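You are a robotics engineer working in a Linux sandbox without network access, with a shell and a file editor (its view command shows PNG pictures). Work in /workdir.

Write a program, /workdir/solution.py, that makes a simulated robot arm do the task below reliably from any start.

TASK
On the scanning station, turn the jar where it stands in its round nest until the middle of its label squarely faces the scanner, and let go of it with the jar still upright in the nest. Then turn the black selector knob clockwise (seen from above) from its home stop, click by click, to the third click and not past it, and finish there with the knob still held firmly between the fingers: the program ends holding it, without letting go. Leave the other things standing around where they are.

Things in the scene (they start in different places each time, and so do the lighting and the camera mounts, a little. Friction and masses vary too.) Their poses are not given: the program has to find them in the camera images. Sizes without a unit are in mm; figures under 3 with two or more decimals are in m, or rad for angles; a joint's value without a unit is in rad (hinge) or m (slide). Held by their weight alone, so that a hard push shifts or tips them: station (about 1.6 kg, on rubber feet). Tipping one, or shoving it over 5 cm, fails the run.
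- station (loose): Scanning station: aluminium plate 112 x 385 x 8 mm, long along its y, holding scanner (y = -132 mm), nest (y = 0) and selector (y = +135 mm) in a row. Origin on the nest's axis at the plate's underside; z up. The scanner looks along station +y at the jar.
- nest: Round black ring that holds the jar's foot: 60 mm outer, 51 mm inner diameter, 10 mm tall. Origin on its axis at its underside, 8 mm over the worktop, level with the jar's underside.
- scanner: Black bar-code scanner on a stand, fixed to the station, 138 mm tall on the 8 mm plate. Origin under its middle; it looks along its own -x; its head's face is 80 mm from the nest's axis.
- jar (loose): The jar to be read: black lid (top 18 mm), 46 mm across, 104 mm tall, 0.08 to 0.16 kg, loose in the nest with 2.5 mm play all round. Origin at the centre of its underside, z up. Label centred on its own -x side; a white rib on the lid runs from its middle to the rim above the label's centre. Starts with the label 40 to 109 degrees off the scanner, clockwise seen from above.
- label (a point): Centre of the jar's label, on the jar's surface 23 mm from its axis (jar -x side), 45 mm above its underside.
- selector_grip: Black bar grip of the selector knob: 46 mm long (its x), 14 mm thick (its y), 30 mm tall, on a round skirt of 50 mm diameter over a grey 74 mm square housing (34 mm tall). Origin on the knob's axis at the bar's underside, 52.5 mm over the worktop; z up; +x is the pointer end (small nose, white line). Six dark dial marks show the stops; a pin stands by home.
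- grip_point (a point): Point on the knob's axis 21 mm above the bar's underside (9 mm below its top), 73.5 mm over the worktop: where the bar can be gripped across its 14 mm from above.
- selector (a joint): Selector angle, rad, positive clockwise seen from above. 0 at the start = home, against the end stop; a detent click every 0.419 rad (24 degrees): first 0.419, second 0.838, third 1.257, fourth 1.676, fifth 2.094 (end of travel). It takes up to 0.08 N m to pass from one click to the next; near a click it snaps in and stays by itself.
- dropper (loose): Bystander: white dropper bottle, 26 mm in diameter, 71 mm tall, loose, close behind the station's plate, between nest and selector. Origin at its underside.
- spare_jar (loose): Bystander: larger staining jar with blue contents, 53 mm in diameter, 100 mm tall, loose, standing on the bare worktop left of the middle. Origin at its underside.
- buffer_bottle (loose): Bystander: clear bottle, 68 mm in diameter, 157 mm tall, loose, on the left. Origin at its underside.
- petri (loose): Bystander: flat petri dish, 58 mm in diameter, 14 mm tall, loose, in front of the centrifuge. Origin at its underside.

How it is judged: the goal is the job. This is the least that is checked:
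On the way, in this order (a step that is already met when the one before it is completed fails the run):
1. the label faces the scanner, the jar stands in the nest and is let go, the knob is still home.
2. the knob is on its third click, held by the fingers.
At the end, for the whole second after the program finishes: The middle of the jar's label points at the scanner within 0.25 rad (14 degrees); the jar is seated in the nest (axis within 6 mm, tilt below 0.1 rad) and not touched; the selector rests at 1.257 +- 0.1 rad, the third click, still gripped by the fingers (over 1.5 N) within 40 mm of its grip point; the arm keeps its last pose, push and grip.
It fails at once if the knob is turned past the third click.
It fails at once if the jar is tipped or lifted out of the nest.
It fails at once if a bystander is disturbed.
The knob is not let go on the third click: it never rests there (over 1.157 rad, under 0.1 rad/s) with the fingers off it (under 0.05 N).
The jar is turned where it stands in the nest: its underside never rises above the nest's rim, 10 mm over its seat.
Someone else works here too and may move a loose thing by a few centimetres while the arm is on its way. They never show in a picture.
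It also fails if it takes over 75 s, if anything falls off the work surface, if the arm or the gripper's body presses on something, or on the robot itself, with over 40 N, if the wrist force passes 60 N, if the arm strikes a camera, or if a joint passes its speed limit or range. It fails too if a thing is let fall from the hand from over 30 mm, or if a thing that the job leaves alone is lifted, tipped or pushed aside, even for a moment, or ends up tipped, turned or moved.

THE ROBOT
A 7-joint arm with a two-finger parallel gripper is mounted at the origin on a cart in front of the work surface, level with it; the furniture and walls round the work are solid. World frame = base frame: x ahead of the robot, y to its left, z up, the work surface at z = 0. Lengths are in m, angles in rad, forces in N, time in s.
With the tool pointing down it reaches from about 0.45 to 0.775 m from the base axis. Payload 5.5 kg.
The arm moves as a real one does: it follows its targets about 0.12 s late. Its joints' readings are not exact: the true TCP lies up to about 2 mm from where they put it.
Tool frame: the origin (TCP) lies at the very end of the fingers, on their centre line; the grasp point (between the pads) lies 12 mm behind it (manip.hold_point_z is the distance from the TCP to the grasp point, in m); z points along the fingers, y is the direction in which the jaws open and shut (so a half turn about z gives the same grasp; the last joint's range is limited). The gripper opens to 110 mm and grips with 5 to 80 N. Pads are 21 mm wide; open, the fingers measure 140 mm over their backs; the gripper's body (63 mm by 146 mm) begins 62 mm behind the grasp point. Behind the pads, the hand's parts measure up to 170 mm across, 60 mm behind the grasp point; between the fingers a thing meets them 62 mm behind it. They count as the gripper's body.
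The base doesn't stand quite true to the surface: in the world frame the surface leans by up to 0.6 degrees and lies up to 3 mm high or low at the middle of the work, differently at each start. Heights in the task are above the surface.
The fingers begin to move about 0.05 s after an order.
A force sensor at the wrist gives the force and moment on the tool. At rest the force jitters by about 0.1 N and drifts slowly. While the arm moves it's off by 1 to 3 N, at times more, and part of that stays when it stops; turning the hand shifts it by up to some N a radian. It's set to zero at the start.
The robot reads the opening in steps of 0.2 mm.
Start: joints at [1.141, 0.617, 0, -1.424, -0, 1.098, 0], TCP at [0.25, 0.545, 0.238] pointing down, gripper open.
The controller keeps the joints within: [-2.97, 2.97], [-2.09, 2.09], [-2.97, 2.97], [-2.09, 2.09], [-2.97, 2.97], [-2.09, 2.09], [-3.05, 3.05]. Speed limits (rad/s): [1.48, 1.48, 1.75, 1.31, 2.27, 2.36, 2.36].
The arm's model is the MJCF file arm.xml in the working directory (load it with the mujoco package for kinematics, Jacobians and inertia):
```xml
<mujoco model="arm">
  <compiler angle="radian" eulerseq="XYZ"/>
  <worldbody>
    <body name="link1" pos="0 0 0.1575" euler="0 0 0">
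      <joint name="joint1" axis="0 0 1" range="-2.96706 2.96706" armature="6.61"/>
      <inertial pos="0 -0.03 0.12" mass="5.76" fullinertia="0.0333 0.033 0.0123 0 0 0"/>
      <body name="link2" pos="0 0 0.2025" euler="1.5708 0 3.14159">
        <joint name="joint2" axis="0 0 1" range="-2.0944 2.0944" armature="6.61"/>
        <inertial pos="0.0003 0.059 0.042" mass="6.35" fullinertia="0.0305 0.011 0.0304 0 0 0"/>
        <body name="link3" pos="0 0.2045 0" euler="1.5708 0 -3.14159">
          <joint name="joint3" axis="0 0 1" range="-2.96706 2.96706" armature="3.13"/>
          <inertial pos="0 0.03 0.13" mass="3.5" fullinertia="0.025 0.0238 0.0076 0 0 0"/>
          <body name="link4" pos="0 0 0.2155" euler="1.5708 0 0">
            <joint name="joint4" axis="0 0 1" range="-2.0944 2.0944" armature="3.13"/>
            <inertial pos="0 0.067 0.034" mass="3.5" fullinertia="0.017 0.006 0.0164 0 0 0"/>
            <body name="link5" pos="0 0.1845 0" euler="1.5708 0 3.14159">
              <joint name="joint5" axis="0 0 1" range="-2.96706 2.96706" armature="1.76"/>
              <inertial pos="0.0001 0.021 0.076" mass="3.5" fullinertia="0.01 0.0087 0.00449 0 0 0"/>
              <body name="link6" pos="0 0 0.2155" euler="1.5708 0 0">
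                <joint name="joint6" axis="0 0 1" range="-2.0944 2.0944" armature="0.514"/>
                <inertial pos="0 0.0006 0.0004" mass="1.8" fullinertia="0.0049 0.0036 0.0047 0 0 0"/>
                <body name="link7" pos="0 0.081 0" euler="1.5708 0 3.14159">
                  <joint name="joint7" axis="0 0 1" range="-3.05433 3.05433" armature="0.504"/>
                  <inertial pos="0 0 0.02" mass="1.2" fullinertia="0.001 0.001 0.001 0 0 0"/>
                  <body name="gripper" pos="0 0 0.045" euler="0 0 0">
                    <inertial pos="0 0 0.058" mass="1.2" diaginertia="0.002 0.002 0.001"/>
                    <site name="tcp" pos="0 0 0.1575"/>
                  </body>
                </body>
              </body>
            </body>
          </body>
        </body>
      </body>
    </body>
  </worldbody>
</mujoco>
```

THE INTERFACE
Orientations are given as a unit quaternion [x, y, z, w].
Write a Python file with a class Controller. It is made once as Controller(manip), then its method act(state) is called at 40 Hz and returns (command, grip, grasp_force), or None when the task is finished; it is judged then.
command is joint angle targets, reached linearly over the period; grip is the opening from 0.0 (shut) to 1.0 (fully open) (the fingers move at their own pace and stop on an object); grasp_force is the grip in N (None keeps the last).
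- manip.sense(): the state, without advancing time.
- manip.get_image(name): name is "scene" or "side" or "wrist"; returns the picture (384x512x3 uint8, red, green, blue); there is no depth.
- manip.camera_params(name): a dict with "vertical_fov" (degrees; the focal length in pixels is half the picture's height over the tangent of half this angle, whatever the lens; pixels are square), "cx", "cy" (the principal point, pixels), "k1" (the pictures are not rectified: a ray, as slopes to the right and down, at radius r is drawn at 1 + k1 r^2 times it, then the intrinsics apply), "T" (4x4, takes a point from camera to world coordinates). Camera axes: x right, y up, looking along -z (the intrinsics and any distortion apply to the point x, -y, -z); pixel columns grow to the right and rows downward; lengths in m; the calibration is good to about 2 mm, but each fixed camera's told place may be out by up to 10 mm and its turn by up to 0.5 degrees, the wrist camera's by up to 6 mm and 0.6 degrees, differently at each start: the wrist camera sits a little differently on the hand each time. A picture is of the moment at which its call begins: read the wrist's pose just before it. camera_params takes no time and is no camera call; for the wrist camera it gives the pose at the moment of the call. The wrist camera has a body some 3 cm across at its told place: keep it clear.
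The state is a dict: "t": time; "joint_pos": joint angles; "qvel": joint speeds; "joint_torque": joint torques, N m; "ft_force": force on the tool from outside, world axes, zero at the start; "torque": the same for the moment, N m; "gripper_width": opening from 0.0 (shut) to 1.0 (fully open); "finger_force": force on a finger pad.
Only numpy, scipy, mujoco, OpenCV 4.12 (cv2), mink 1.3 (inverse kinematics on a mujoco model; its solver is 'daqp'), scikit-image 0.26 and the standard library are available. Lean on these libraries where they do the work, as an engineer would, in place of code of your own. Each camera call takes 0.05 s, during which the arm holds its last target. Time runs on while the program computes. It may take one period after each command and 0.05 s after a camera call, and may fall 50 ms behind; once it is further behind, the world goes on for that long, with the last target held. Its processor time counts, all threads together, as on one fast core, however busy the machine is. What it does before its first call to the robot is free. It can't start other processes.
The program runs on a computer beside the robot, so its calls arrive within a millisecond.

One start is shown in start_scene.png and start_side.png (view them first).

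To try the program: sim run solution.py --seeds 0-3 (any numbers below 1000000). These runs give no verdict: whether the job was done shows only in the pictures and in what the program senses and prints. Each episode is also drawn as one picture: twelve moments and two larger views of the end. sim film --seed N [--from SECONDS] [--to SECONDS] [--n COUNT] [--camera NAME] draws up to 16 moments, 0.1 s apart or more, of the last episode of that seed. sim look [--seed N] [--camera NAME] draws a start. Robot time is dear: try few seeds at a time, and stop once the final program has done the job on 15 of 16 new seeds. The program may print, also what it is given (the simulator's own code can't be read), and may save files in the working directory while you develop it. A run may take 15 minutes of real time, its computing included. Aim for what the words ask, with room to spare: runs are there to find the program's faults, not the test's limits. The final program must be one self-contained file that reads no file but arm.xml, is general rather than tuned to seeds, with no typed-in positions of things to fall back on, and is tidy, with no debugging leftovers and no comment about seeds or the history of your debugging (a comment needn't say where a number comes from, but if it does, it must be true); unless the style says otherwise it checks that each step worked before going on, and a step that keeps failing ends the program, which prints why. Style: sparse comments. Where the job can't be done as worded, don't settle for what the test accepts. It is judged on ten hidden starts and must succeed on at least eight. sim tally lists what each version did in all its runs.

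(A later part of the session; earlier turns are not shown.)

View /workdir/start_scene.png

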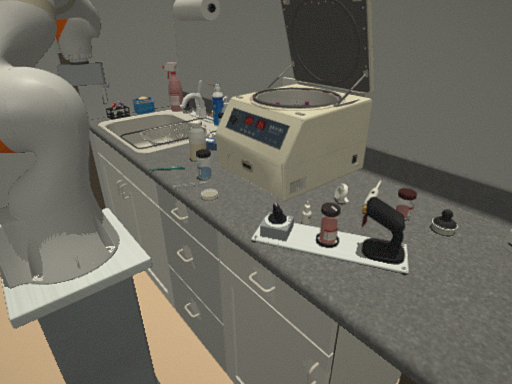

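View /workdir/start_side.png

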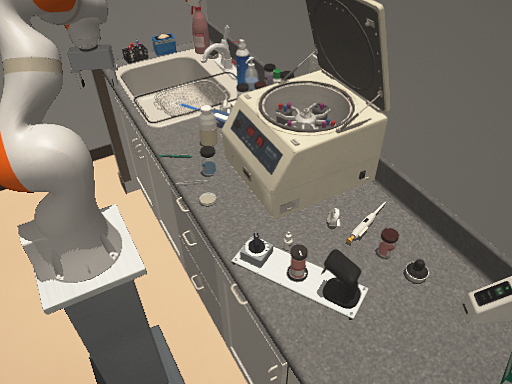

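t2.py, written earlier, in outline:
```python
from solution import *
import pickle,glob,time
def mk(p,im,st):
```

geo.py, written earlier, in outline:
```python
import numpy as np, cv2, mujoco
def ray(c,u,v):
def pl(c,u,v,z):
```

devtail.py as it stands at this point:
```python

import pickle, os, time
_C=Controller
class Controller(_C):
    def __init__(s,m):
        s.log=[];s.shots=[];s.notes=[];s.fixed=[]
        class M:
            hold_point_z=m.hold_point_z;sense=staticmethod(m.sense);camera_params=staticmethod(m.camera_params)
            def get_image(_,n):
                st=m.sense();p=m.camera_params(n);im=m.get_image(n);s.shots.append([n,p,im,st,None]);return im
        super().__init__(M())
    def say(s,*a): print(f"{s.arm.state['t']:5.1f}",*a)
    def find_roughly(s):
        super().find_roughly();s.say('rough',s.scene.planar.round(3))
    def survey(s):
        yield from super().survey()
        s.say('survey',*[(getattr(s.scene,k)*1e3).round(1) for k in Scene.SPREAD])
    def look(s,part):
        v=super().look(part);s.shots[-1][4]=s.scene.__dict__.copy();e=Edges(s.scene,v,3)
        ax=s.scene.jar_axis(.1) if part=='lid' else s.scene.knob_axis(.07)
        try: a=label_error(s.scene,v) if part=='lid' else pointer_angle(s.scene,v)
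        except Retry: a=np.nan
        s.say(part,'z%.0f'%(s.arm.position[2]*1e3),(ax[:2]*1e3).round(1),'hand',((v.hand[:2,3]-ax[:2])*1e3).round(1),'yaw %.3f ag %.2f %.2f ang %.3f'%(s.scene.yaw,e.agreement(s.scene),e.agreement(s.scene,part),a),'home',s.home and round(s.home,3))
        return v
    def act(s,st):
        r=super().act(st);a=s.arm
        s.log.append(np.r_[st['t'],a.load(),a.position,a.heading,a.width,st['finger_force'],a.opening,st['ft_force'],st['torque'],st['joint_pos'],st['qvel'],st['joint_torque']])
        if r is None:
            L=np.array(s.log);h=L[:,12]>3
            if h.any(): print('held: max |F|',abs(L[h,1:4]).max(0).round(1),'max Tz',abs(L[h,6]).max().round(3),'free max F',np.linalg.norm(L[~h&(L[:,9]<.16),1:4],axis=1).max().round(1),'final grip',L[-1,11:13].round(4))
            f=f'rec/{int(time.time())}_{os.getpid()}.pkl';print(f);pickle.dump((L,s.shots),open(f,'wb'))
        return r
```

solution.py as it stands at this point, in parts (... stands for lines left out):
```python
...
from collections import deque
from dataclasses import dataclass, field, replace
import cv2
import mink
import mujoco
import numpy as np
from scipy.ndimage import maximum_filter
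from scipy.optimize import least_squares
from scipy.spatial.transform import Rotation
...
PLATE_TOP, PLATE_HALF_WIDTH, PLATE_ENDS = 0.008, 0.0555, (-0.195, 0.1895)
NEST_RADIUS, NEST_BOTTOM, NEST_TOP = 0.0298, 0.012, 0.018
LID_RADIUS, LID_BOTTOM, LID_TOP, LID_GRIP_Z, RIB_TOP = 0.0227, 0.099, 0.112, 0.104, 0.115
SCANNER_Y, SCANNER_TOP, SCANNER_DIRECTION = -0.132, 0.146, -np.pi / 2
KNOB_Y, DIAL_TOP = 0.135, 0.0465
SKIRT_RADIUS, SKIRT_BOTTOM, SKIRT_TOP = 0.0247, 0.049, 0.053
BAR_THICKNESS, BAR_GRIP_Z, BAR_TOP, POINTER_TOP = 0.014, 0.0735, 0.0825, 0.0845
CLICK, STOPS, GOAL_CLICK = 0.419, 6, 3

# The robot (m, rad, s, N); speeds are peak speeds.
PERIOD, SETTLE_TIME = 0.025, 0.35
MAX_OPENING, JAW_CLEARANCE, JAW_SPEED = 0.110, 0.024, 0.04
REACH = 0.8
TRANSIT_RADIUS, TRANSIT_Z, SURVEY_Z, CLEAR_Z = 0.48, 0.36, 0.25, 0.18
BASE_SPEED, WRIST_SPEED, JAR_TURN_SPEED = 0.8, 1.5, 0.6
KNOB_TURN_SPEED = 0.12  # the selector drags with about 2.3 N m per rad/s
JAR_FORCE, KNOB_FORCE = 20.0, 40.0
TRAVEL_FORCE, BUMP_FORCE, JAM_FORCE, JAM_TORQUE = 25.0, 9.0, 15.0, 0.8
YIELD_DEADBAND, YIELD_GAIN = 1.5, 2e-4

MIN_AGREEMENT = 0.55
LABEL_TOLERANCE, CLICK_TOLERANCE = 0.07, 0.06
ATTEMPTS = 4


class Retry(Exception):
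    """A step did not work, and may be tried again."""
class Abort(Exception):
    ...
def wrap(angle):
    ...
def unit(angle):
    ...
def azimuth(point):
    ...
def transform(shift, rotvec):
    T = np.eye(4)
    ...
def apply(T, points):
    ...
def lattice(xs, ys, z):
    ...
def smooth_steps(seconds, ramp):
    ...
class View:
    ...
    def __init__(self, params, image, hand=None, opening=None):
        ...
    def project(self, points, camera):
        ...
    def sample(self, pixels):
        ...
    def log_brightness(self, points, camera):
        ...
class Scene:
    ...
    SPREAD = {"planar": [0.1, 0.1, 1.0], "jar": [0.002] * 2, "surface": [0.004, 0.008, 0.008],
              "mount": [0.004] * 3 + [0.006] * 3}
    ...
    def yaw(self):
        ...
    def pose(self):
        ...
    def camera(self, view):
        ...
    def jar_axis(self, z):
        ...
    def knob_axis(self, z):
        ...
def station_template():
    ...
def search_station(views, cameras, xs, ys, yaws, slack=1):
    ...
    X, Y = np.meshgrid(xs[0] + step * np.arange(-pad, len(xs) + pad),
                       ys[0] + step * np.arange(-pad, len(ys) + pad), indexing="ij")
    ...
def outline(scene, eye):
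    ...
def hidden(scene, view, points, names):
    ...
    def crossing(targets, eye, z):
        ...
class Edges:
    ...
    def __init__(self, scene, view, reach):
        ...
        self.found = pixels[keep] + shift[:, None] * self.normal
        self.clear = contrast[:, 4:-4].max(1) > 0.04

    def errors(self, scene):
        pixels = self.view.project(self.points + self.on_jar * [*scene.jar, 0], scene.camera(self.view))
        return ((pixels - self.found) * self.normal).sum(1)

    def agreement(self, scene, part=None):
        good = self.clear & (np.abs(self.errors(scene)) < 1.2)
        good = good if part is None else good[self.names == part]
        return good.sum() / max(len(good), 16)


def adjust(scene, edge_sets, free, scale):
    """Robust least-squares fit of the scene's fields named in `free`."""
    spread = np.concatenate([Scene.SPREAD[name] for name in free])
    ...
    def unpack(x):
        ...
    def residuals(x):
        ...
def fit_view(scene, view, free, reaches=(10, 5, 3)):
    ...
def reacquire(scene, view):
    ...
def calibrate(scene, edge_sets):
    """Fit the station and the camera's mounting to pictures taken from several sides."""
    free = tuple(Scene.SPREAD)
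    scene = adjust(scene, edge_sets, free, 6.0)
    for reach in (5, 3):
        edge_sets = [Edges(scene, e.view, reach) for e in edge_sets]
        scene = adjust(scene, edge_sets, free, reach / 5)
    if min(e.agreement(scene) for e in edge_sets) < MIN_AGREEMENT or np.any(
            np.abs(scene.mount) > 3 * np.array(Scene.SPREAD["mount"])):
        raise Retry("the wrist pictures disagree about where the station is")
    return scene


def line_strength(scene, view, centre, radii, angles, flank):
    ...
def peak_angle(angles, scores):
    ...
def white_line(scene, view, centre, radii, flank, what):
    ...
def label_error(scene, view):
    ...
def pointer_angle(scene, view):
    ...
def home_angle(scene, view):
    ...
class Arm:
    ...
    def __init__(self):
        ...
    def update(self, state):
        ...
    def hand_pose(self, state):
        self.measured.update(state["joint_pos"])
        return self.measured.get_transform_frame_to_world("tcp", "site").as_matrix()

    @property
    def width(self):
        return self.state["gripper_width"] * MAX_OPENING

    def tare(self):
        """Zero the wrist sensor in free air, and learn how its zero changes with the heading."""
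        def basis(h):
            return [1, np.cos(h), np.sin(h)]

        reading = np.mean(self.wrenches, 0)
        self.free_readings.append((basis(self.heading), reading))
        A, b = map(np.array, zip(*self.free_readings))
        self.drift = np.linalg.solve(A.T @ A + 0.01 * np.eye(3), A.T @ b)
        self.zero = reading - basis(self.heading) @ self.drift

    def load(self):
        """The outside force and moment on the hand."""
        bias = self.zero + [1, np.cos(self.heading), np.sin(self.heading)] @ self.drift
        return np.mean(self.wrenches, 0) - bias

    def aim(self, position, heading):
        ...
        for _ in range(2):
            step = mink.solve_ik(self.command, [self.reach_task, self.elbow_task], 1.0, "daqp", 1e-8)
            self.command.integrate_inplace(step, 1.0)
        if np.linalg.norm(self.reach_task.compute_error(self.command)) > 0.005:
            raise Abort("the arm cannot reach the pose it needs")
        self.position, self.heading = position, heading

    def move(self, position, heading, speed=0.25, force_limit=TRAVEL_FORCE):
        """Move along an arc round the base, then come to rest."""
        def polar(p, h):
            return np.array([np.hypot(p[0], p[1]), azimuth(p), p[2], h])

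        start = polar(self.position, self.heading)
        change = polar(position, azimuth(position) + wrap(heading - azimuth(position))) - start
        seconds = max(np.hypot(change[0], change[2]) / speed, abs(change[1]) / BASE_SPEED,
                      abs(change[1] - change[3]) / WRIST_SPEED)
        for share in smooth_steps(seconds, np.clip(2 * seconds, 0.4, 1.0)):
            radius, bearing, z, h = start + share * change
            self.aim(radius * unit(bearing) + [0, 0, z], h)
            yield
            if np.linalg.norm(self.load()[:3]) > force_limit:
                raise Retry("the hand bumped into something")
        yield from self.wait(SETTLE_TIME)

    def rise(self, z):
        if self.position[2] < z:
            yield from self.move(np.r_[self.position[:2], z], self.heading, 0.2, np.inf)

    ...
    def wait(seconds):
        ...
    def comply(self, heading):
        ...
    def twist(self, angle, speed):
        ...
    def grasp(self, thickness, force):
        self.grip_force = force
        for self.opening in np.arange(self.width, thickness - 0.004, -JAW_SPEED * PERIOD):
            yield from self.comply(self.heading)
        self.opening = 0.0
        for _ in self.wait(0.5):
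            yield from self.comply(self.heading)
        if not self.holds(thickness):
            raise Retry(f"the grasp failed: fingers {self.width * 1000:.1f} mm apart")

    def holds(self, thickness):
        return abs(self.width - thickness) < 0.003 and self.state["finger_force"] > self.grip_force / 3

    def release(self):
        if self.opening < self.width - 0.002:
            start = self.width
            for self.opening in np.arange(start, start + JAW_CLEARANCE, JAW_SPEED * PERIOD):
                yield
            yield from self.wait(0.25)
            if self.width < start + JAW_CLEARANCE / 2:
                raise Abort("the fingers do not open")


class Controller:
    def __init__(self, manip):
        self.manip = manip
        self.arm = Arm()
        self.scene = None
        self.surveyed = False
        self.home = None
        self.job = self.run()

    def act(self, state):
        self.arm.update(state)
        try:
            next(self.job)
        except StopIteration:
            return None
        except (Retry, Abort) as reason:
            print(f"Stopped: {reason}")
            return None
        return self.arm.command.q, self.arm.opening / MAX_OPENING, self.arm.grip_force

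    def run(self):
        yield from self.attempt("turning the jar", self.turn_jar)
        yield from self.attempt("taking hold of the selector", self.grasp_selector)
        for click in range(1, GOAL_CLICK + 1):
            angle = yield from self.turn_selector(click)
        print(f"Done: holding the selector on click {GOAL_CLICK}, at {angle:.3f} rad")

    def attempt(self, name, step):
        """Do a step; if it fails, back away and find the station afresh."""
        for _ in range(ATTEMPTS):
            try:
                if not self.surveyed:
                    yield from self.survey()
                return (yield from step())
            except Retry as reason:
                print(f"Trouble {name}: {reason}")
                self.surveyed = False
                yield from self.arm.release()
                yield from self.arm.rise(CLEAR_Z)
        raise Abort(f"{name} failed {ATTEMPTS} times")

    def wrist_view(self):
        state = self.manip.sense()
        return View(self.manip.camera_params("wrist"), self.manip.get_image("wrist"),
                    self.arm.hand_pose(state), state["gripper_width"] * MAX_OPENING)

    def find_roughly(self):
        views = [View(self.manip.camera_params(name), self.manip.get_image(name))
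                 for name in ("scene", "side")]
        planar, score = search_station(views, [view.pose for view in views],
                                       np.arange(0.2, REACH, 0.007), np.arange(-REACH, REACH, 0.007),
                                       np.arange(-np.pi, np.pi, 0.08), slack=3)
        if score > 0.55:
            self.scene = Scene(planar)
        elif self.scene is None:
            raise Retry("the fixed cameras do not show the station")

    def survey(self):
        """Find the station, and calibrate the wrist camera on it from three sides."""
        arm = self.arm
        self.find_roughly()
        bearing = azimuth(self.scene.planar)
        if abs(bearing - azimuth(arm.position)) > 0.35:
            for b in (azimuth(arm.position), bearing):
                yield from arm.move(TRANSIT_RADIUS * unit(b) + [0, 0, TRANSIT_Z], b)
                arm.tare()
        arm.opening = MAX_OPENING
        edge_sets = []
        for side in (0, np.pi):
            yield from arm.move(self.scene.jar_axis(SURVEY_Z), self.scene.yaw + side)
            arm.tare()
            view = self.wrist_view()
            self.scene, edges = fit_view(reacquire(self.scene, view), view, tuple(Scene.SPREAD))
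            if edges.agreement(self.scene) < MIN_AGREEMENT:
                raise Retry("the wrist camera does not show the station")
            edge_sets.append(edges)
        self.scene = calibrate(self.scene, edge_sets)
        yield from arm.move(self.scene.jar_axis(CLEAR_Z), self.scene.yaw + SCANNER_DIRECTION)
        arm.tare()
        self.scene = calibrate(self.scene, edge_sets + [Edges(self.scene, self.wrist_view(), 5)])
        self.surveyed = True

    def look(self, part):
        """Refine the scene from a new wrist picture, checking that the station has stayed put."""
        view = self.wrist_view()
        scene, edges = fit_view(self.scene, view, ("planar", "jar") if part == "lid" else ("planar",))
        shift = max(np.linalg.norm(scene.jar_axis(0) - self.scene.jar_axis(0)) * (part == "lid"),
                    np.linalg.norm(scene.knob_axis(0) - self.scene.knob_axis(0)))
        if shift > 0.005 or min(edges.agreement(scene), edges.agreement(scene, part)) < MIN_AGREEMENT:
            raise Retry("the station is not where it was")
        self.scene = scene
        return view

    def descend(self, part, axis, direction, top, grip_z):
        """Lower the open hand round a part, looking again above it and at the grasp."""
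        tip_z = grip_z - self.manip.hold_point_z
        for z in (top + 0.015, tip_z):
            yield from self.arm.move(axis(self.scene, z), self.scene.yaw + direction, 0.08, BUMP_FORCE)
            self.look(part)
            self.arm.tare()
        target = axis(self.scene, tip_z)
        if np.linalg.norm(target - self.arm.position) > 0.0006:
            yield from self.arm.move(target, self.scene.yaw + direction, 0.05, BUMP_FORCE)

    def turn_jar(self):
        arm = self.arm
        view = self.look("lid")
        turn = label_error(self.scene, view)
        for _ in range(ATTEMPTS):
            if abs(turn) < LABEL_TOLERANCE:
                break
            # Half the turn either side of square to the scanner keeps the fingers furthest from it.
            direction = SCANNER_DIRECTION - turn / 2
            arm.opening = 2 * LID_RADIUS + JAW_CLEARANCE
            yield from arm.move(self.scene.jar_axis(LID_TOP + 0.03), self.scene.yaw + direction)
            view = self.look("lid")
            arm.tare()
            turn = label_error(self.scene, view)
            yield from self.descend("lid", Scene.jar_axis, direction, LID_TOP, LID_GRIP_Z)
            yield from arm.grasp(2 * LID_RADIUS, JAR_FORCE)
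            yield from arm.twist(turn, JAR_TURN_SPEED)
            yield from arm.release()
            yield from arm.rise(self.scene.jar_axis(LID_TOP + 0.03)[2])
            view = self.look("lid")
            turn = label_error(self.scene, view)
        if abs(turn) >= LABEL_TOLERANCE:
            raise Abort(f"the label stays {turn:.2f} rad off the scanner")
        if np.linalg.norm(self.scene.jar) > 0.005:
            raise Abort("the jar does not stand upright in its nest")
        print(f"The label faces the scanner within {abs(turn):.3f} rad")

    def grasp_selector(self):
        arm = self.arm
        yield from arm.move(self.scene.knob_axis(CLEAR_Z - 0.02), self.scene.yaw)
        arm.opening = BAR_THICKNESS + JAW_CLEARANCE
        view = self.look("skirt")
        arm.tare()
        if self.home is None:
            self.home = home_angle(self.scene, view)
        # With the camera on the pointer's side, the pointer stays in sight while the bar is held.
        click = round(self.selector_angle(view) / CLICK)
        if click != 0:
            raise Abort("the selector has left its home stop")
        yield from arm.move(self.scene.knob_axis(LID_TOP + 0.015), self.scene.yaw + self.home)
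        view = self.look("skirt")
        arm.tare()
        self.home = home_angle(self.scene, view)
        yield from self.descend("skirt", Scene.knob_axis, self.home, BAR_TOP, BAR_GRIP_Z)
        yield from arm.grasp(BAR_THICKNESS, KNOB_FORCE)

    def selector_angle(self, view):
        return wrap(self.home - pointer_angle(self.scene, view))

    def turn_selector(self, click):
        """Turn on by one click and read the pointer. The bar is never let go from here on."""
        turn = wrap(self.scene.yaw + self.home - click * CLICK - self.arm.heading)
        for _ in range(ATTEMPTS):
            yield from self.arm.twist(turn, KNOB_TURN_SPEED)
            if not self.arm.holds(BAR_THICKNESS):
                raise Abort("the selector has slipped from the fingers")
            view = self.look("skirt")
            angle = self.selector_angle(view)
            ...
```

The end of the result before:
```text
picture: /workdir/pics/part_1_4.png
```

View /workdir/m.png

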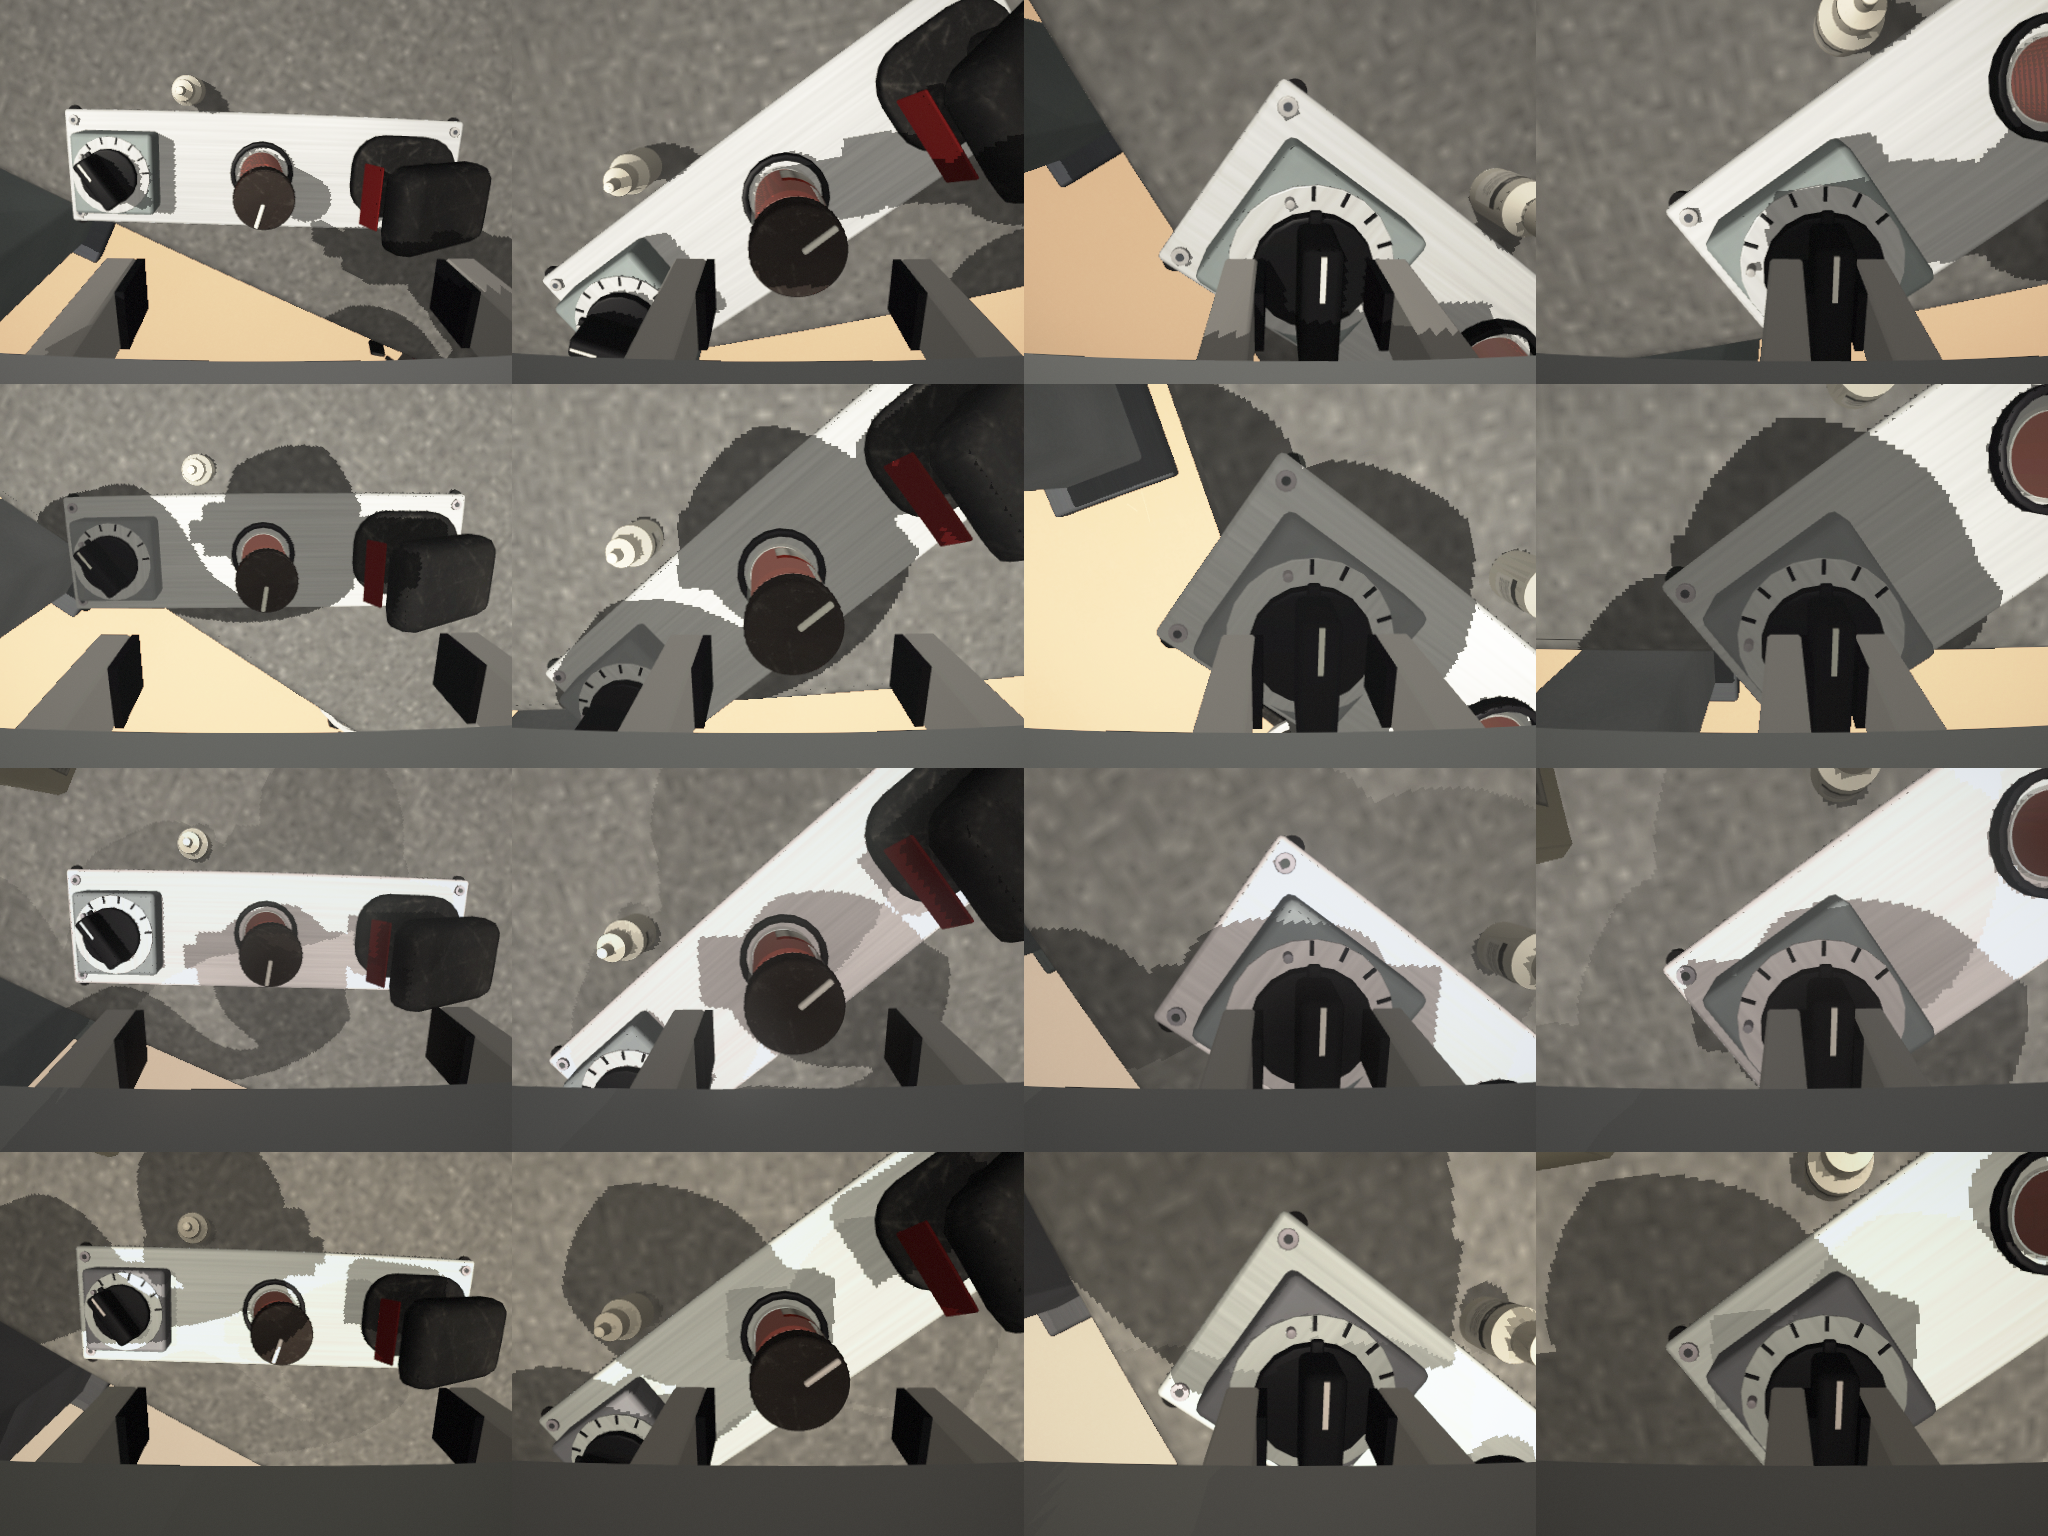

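```bash
cd /workdir; cat > t5.py <<'E'
from t2 import *
import geo
# camera height in the hand from the pads' tip corners at two openings
rows=[]
for f in sorted(glob.glob('rec/*')):
    L,S=pickle.load(open(f,'rb'))
    W=[s for s in S if s[0]=='wrist' and s[4] is not None]
    sc=Scene(**W[0][4]);out=[]
    for s in [S[2],S[3]]+W[:7]:
        v=mk(*s[1:4]);cam=np.linalg.inv(v.hand)@v.pose@transform(sc.mount[:3],sc.mount[3:])
        x=np.linspace(-.007,.007,8);ys=np.arange(-.003,.003,.00005);g=[]
        for sg in (-1,1):
            # far (tip) edge of each pad's inner face
            P=np.stack(np.broadcast_arrays(x[:,None],sg*(v.opening/2+ys[None]),0.),-1)
            pr=v.sample(v.project(P,cam)).mean(0);d=cv2.GaussianBlur(-np.gradient(pr)[None],(0,0),3)[0];g.append(ys[d.argmax()] if d.max()>1.5 else np.nan)
        out.append((v.opening*1e3,(g[0]+g[1])*1e3,(g[1]-g[0])*500))
    o_=np.array(out);print(f,'mount z',round(sc.mount[2]*1e3,1),'surf',round(sc.surface[0]*1e3,1),'final Tz',L[-5:,6].mean().round(4));print(o_.T.round(2))
    ok=np.isfinite(o_[:,1]);p=np.polyfit(o_[ok,0],o_[ok,1],1);print('  tips nearer than thought by mm',round(p[0]*137,1),round(np.nanmean(o_[:2,1])/110*137,1))
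a=cv2.resize(o[0][2][80:215,200:390,::-1],None,fx=4,fy=4,interpolation=cv2.INTER_CUBIC);b=cv2.resize(o[1][2][80:215,200:390,::-1],None,fx=4,fy=4,interpolation=cv2.INTER_CUBIC)
c=cv2.resize(o[3][2][0:135,0:190,::-1],None,fx=4,fy=4,interpolation=cv2.INTER_CUBIC)
I=[a,b,c]
for im,k,off in ((a,0,(200,80)),(b,1,(200,80)),(c,3,(0,0))):
    v=View(o[k][1],o[k][2])
    for z in (0,.05,.1,.15,.2):
        p=(v.project(np.array([.577,-.183,z]),v.pose)-off)*4;cv2.circle(im,tuple(p.astype(int)),3,(0,0,255),-1)
cv2.imwrite('m.png',np.hstack(I))
E
python t5.py | tail -36
```

View /workdir/m.png

```text
 [-0.0016  0.     -1.      0.2375]
 [ 0.      0.      0.      1.    ]]
[[-0.0004 -0.9656 -0.26   -0.0662]
 [-1.      0.0007 -0.0007  0.0138]
 [ 0.0008  0.26   -0.9656 -0.1369]
 [ 0.      0.      0.      1.    ]]
rec/1799214964_1328.pkl mount z 1.4 surf -1.0 final Tz 0.3101
[[110.   110.   110.    69.45  69.45  69.45  67.94  67.94  37.98]
 [  1.05   1.     1.1    0.35   0.35   0.35   0.35   0.35   0.2 ]
 [ -0.18  -0.15  -0.2   -0.13  -0.13  -0.13  -0.13  -0.08  -0.1 ]]
  tips nearer than thought by mm 1.9 1.3
rec/1799215092_1426.pkl mount z 1.4 surf -1.0 final Tz -0.0051
[[110.   110.   110.    37.98  37.98  37.98  13.77  13.77  13.92]
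 [  1.05   1.     1.     0.15   0.15    nan    nan    nan    nan]
 [ -0.13  -0.15  -0.15  -0.08  -0.08    nan    nan    nan    nan]]
  tips nearer than thought by mm 1.6 1.3
rec/1799215195_1487.pkl mount z 3.1 surf -4.4 final Tz 0.0089
[[110.   110.   110.    69.45  69.45  69.45  67.94  67.94  37.98]
 [  1.1    1.15   1.15   0.6    0.65   0.7    0.6    0.65   0.25]
 [ -0.2   -0.18  -0.18  -0.25  -0.23  -0.25  -0.2   -0.18  -0.23]]
  tips nearer than thought by mm 1.7 1.4
rec/1799215197_1481.pkl mount z 4.4 surf -3.3 final Tz 0.0114
[[110.   110.   110.    69.45  69.45  69.45  66.73  66.73  37.98]
 [  1.8    1.75   1.8    0.95   0.95   1.     1.     1.     0.5 ]
 [ -0.15  -0.18  -0.2   -0.23  -0.23  -0.25  -0.25  -0.2   -0.2 ]]
  tips nearer than thought by mm 2.5 2.2
rec/1799215198_1485.pkl mount z 1.7 surf -2.0 final Tz 0.014
[[110.   110.   110.    69.45  69.45  69.45  66.73  66.73  37.98]
 [  3.35   3.3    3.35   1.9    1.85   1.9    1.85   1.9    1.05]
 [ -0.48  -0.5   -0.53  -0.55  -0.58  -0.55  -0.53  -0.5   -0.48]]
  tips nearer than thought by mm 4.5 4.1
rec/1799215202_1484.pkl mount z 1.5 surf -2.1 final Tz 0.0015
[[110.   110.   110.    69.45  69.45  69.45  66.73  66.73  37.98]
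 [ -2.35  -2.35  -2.35  -1.8   -1.8   -1.75  -1.65  -1.65  -1.  ]
 [  0.38   0.38   0.33   0.4    0.35   0.38   0.43   0.43   0.45]]
  tips nearer than thought by mm -2.4 -2.9
```

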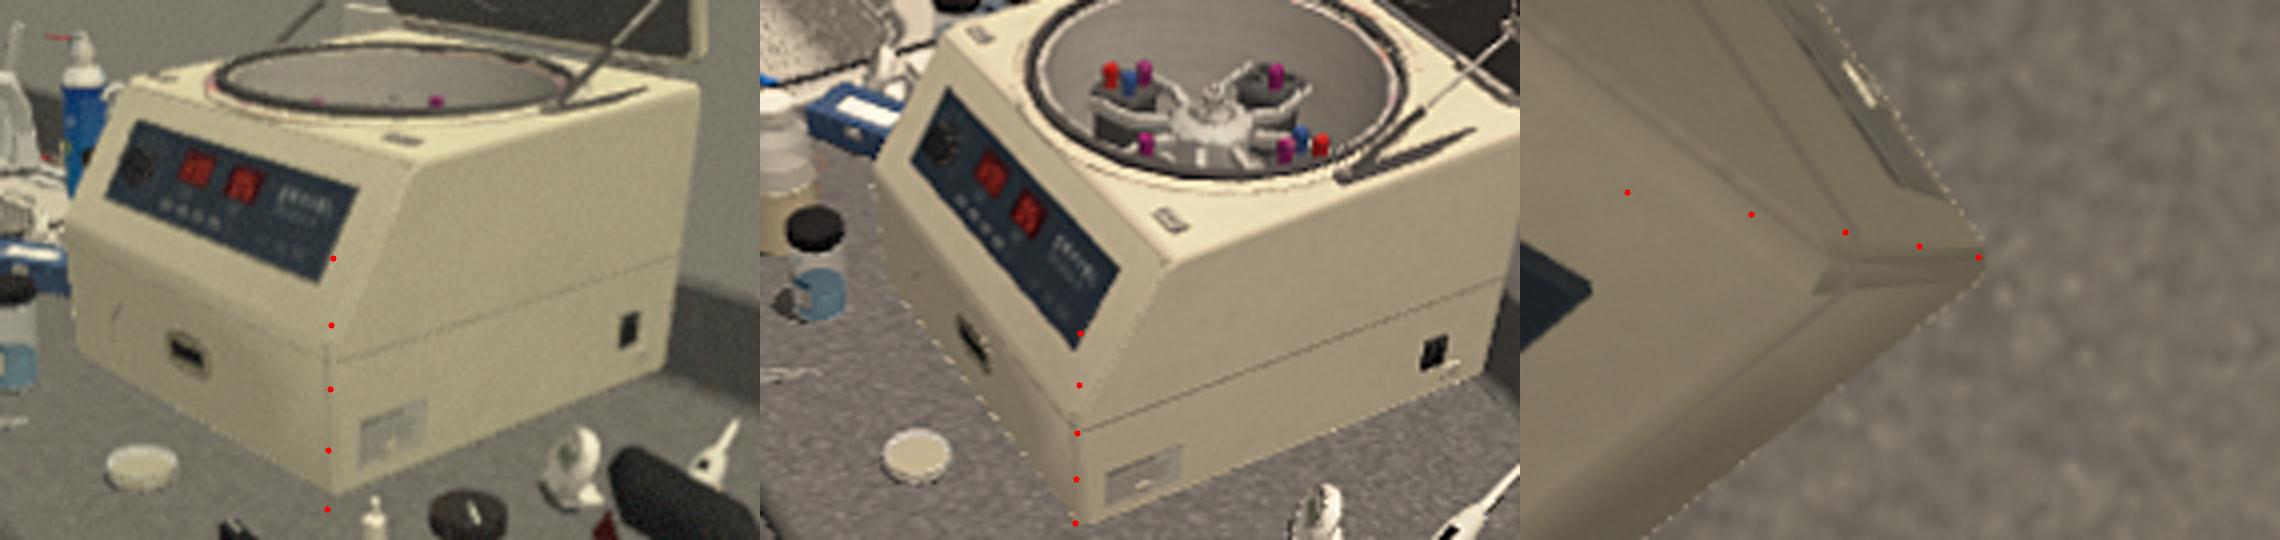

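```bash
cd /workdir; python - <<'E'
s=open('solution.py').read()
a=s.index("class Controller:")
s=s[:a]+'''class Controller:
    def __init__(self, manip):
        self.manip = manip
        self.arm = Arm()
        self.scene = None
        self.home = None
        self.job = self.run()

    def act(self, state):
        self.arm.update(state)
        try:
            next(self.job)
        except StopIteration:
            return None
        except (Retry, Abort) as reason:
            print(f"Stopped: {reason}")
            return None
        return self.arm.command.q, self.arm.opening / MAX_OPENING, self.arm.grip_force

    def run(self):
        for _ in range(ATTEMPTS):
            try:
                yield from self.survey()
                yield from self.turn_jar()
                yield from self.grasp_selector()
                break
            except Retry as reason:
                print(f"Backing away: {reason}")
                yield from self.arm.release()
                yield from self.arm.rise(CLEAR_Z)
        else:
            raise Abort(f"no success in {ATTEMPTS} attempts")
        # From here on the bar is never let go, whatever happens.
        for click in range(1, GOAL_CLICK + 1):
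            angle = yield from self.turn_selector(click)
        print(f"Done: holding the selector on click {GOAL_CLICK}, pointer at {angle:.3f} rad")

    def wrist_view(self):
        state = self.manip.sense()
        return View(self.manip.camera_params("wrist"), self.manip.get_image("wrist"),
                    self.arm.hand_pose(state), state["gripper_width"] * MAX_OPENING)

    def find_roughly(self):
        """Search the fixed cameras' pictures; if the arm hides the station, keep its last pose."""
        views = [View(self.manip.camera_params(name), self.manip.get_image(name))
                 for name in ("scene", "side")]
        planar, score = search_station(views, [view.pose for view in views],
                                       np.arange(0.2, REACH, 0.007), np.arange(-REACH, REACH, 0.007),
                                       np.arange(-np.pi, np.pi, 0.08), slack=3)
        if score > MIN_CORRELATION:
            self.scene = Scene(planar)
        elif self.scene is None:
            raise Retry("the fixed cameras do not show the station")

    def survey(self):
        """Find the station, and calibrate the wrist camera on it from three sides."""
        arm = self.arm
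        self.find_roughly()
        bearings = azimuth(arm.position), azimuth(self.scene.planar)
        if abs(bearings[1] - bearings[0]) > 0.35:
            for bearing in bearings:
                yield from arm.move(TRANSIT_RADIUS * unit(bearing) + [0, 0, TRANSIT_Z], bearing)
                arm.tare()
        arm.opening = MAX_OPENING
        edge_sets = []
        for side in (0, np.pi):
            yield from arm.move(self.scene.jar_axis(SURVEY_Z), self.scene.yaw + side)
            arm.tare()
            view = self.wrist_view()
            scene, edges = fit_view(reacquire(self.scene, view), view, tuple(Scene.SPREAD))
            if not edges.confirm(scene, "lid", "skirt"):
                raise Retry("the wrist camera does not show the station")
            self.scene = scene
            edge_sets.append(edges)
        self.scene = calibrate(self.scene, edge_sets)
        yield from arm.move(self.scene.jar_axis(CLEAR_Z), self.scene.yaw + SCANNER_DIRECTION)
        arm.tare()
        self.scene = calibrate(self.scene, edge_sets + [Edges(self.scene, self.wrist_view(), 5)])

    def look(self, part):
        """Refine the scene from a new wrist picture, checking that the station has stayed put."""
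        view = self.wrist_view()
        free, axis = (("planar", "jar"), Scene.jar_axis) if part == "lid" else (("planar",), Scene.knob_axis)
        scene, edges = fit_view(self.scene, view, free)
        shift = np.linalg.norm(axis(scene, 0) - axis(self.scene, 0))
        if shift > MAX_SHIFT or not edges.confirm(scene, part):
            raise Retry("the station is not where it was")
        self.scene = scene
        return view

    def hover(self, part, position, direction, speed=TRAVEL_SPEED):
        """Move the open hand near a part, with a heading given in the station's frame, and look."""
        yield from self.arm.move(position, self.scene.yaw + direction, speed, BUMP_FORCE)
        self.arm.tare()
        return self.look(part)

    def descend(self, part, axis, direction, top, grip_z):
        """Lower the open hand round a part, looking again just above it and at the grasp."""
        tip_z = grip_z - self.manip.hold_point_z
        for z in (top + 0.015, tip_z):
            yield from self.hover(part, axis(self.scene, z), direction, DESCENT_SPEED)
        target = axis(self.scene, tip_z)
        if np.linalg.norm(target - self.arm.position) > 0.0006:
            yield from self.arm.move(target, self.scene.yaw + direction, DESCENT_SPEED, BUMP_FORCE)

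    def turn_jar(self):
        arm = self.arm
        view = self.look("lid")
        turn = label_error(self.scene, view)
        for _ in range(ATTEMPTS):
            if abs(turn) < LABEL_TOLERANCE:
                break
            # Half the turn either side of square to the scanner keeps the fingers furthest from it.
            direction = SCANNER_DIRECTION - turn / 2
            arm.opening = 2 * LID_RADIUS + JAW_CLEARANCE
            view = yield from self.hover("lid", self.scene.jar_axis(HOVER_Z), direction)
            turn = label_error(self.scene, view)
            yield from self.descend("lid", Scene.jar_axis, direction, LID_TOP, LID_GRIP_Z)
            yield from arm.grasp(2 * LID_RADIUS, JAR_FORCE)
            yield from arm.twist(turn, JAR_TURN_SPEED)
            yield from arm.release()
            yield from arm.rise(self.scene.jar_axis(HOVER_Z)[2])
            view = self.look("lid")
            turn = label_error(self.scene, view)
        if abs(turn) >= LABEL_TOLERANCE:
            raise Abort(f"the label stays {turn:.2f} rad off the scanner")
        if np.linalg.norm(self.scene.jar) > 0.005:
            raise Abort("the jar does not stand upright in its nest")
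        print(f"The label faces the scanner within {abs(turn):.3f} rad")

    def grasp_selector(self):
        self.arm.opening = BAR_THICKNESS + JAW_CLEARANCE
        view = yield from self.hover("skirt", self.scene.knob_axis(HOVER_Z), 0.0)
        # With the camera on the pointer's side, the pointer stays in sight while the bar is held.
        pointer = pointer_angle(self.scene, view)
        if self.home is not None and abs(wrap(pointer - self.home)) > CLICK / 2:
            raise Abort("the selector has left its home stop")
        view = yield from self.hover("skirt", self.scene.knob_axis(LID_TOP + 0.015), pointer)
        self.home = home_angle(self.scene, view)
        yield from self.descend("skirt", Scene.knob_axis, self.home, BAR_TOP, BAR_GRIP_Z)
        yield from self.arm.grasp(BAR_THICKNESS, KNOB_FORCE)

    def turn_selector(self, click):
        """Turn on to a click, and read the pointer to check that it got there."""
        turn = wrap(self.scene.yaw + self.home - click * CLICK - self.arm.heading)
        for _ in range(ATTEMPTS):
            yield from self.arm.twist(turn, KNOB_TURN_SPEED)
            if not self.arm.holds(BAR_THICKNESS):
                raise Abort("the selector has slipped from the fingers")
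            view = self.look("skirt")
            angle = wrap(self.home - pointer_angle(self.scene, view))
            if abs(angle - click * CLICK) < CLICK_TOLERANCE:
                return angle
            turn = np.sign(angle - click * CLICK) * CLICK_TOLERANCE / 3
        raise Abort(f"the selector stays at {angle:.2f} rad instead of click {click}")
'''
s=s.replace('''        return good.sum() / max(len(good), 16)
''','''        return good.sum() / max(len(good), 12)

    def confirm(self, scene, *parts):
        """Whether the edges as a whole, and those of each named part, lie where the scene says."""
        return all(self.agreement(scene, part) > MIN_AGREEMENT for part in (None, *parts))
''')
s=s.replace('''    if min(e.agreement(scene) for e in edge_sets) < MIN_AGREEMENT or np.any(
            np.abs(scene.mount) > 3 * np.array(Scene.SPREAD["mount"])):
''','''    plausible = np.all(np.abs(scene.mount) < 3 * np.array(Scene.SPREAD["mount"]))
    if not (plausible and all(e.confirm(scene, "lid") for e in edge_sets)):
''')
s=s.replace("TRANSIT_RADIUS, TRANSIT_Z, SURVEY_Z, CLEAR_Z = 0.48, 0.36, 0.25, 0.18","TRANSIT_RADIUS, TRANSIT_Z, SURVEY_Z, CLEAR_Z, HOVER_Z = 0.48, 0.36, 0.25, 0.18, 0.155\nTRAVEL_SPEED, DESCENT_SPEED = 0.25, 0.08")
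s=s.replace("speed=0.25,","speed=TRAVEL_SPEED,").replace("self.heading, 0.2, np.inf)","self.heading, force_limit=np.inf)")
s=s.replace("MIN_AGREEMENT = 0.55","MIN_CORRELATION, MIN_AGREEMENT, MAX_SHIFT = 0.5, 0.55, 0.005")
s=s.replace('''        def basis(h):
            return [1, np.cos(h), np.sin(h)]

        reading = np.mean(self.wrenches, 0)
        self.free_readings.append((basis(self.heading), reading))''','''        reading = np.mean(self.wrenches, 0)
        self.free_readings.append((self.drift_terms(), reading))''')
s=s.replace("reading - basis(self.heading) @ self.drift","reading - self.drift_terms() @ self.drift")
s=s.replace('''        bias = self.zero + [1, np.cos(self.heading), np.sin(self.heading)] @ self.drift
        return np.mean(self.wrenches, 0) - bias
''','''        return np.mean(self.wrenches, 0) - self.zero - self.drift_terms() @ self.drift
''')
s=s.replace('''    def tare(self):''','''    def drift_terms(self):
        return np.array([1, np.cos(self.heading), np.sin(self.heading)])

    def tare(self):''')
s=s.replace('''        for self.opening in np.arange(self.width, thickness - 0.004, -JAW_SPEED * PERIOD):
''','''        for opening in np.arange(self.width, thickness - 0.004, -JAW_SPEED * PERIOD):
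            self.opening = opening
''').replace('''            for self.opening in np.arange(start, start + JAW_CLEARANCE, JAW_SPEED * PERIOD):
''','''            for opening in np.arange(start, start + JAW_CLEARANCE, JAW_SPEED * PERIOD):
                self.opening = opening
''')
s=s.replace('''    def release(self):
        if self.opening < self.width - 0.002:''','''    def release(self):
        """Open the fingers gently, if they are closing or closed on something."""
        if self.opening < self.width - 0.002:''')
open('solution.py','w').write(s)
E
cat > t6.py <<'E'
from t2 import *
rng=np.random.default_rng(0);bad=ok=rej=0;ra=rb=0;mn=1;cnt=999
for f in sorted(glob.glob('rec/*'))[2:]:
    L,S=pickle.load(open(f,'rb'))
    W=[s for s in S if s[4] is not None]
    for s in W:
        v=mk(*s[1:4]);sc=Scene(**s[4]);lid=np.linalg.norm(v.hand[:2,3]-sc.planar[:2])<.05
        part,free,axis=('lid',('planar','jar'),Scene.jar_axis) if lid else ('skirt',('planar',),Scene.knob_axis)
        cnt=min(cnt,len(Edges(sc,v,10).names))
        for _ in range(14):
            s0=replace(sc,planar=sc.planar+rng.uniform(.002,.045)*unit(rng.uniform(0,6.3))+[0,0,rng.normal()*.06])
            try:
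                s1,e=fit_view(s0,v,free)
                if np.linalg.norm(axis(s1,0)-axis(s0,0))>MAX_SHIFT or not e.confirm(s1,part): raise Retry
                er=np.linalg.norm(axis(s1,0)-axis(sc,0))
                if er>.001 or abs(s1.yaw-sc.yaw)>.02: bad+=1;print('wrong',part,er,s1.yaw-sc.yaw,e.agreement(s1),e.agreement(s1,part))
                else: ok+=1
            except Retry: rej+=1
    sc=Scene(**W[0][4])
    for s in S[2:4]:
        v=mk(*s[1:4])
        for _ in range(8):
            s0=Scene(sc.planar+rng.uniform(.0,.055)*unit(rng.uniform(0,6.3))+[0,0,rng.uniform(-.25,.25)])
            s1,e=fit_view(reacquire(s0,v),v,tuple(Scene.SPREAD))
            g=e.confirm(s1,'lid','skirt') and np.linalg.norm(s1.planar-sc.planar)<.03;ra+=g;rb+=not g;mn=min(mn,e.agreement(s1,'skirt'),e.agreement(s1,'lid'))
            if not g: print(f,s1.planar-sc.planar,[e.agreement(s1,p) for p in (None,'lid','skirt')])
print('look: ok',ok,'rejected',rej,'wrong',bad,'min pts',cnt,'| reacquire ok',ra,'fail',rb,'min agreement',mn)
vs=[View(x[1],x[2]) for x in o[-2:]];print(search_station(vs,[v.pose for v in vs],np.arange(.2,.8,.007),np.arange(-.8,.8,.007),np.arange(-np.pi,np.pi,.08),3))
E
OMP_NUM_THREADS=1 OPENBLAS_NUM_THREADS=1 python t6.py
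```

```text
wrong lid 1.5734266868876205e-06 -0.1363424437553084 0.6770833333333334 0.9736842105263158
look: ok 42 rejected 629 wrong 1 min pts 37 | reacquire ok 64 fail 0 min agreement 0.7291666666666666
(array([ 0.508 , -0.38  ,  0.7784]), np.float32(0.72612536))
```

```bash
cd /workdir; python - <<'E'
s=open('solution.py').read()
s=s.replace('''        """Whether the edges as a whole, and those of each named part, lie where the scene says."""
        return all(self.agreement(scene, part) > MIN_AGREEMENT for part in (None, *parts))
''','''        """Whether the edges of the plate, and of each named part, lie where the scene says."""
        return all(self.agreement(scene, part) > MIN_AGREEMENT for part in ("plate", *parts))
''')
s=s.replace('''    def agreement(self, scene, part=None):
        good = self.clear & (np.abs(self.errors(scene)) < 1.2)
        good = good if part is None else good[self.names == part]
''','''    def agreement(self, scene, part):
        good = (self.clear & (np.abs(self.errors(scene)) < 1.2))[self.names == part]
''')
open('solution.py','w').write(s)
E
sed -i "s/e.agreement(s.scene),/e.agreement(s.scene,'plate'),/" devtail.py
sed -i "s/e.agreement(s1),/e.agreement(s1,'plate'),/; s/(None,'lid'/('plate','lid'/; s/^        cnt=min.*/        cnt=min(cnt,len(Edges(sc,v,10).names));e=Edges(sc,v,3);print(part[0],round(e.agreement(sc,'plate'),2),(e.names=='plate').sum(),end=' | ')/" t6.py
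OMP_NUM_THREADS=1 OPENBLAS_NUM_THREADS=1 python t6.py
```

```text
l 0.97 31 | l 0.97 31 | l 1.0 29 | l 0.96 23 | l 0.97 31 | s 1.0 32 | s 1.0 26 | s 1.0 25 | s 1.0 22 | s 1.0 20 | s 1.0 19 | s 1.0 21 | l 1.0 36 | l 0.95 37 | l 0.94 34 | l 1.0 28 | l 0.97 35 | s 1.0 35 | s 1.0 31 | s 0.96 25 | s 1.0 22 | s 0.95 21 | s 0.96 24 | s 0.91 22 | l 0.97 33 | l 0.96 28 | l 0.96 28 | l 0.95 22 | l 0.94 32 | s 0.76 34 | s 0.81 27 | s 0.84 25 | s 0.82 22 | s 0.86 21 | s 0.89 19 | s 1.0 21 | l 0.97 33 | l 0.93 28 | l 0.96 27 | l 0.96 23 | l 0.97 31 | s 1.0 34 | s 1.0 27 | s 1.0 25 | s 1.0 22 | s 1.0 20 | s 1.0 18 | s 1.0 21 | look: ok 42 rejected 630 wrong 0 min pts 37 | reacquire ok 64 fail 0 min agreement 0.7291666666666666
(array([ 0.508 , -0.38  ,  0.7784]), np.float32(0.72612536))
```

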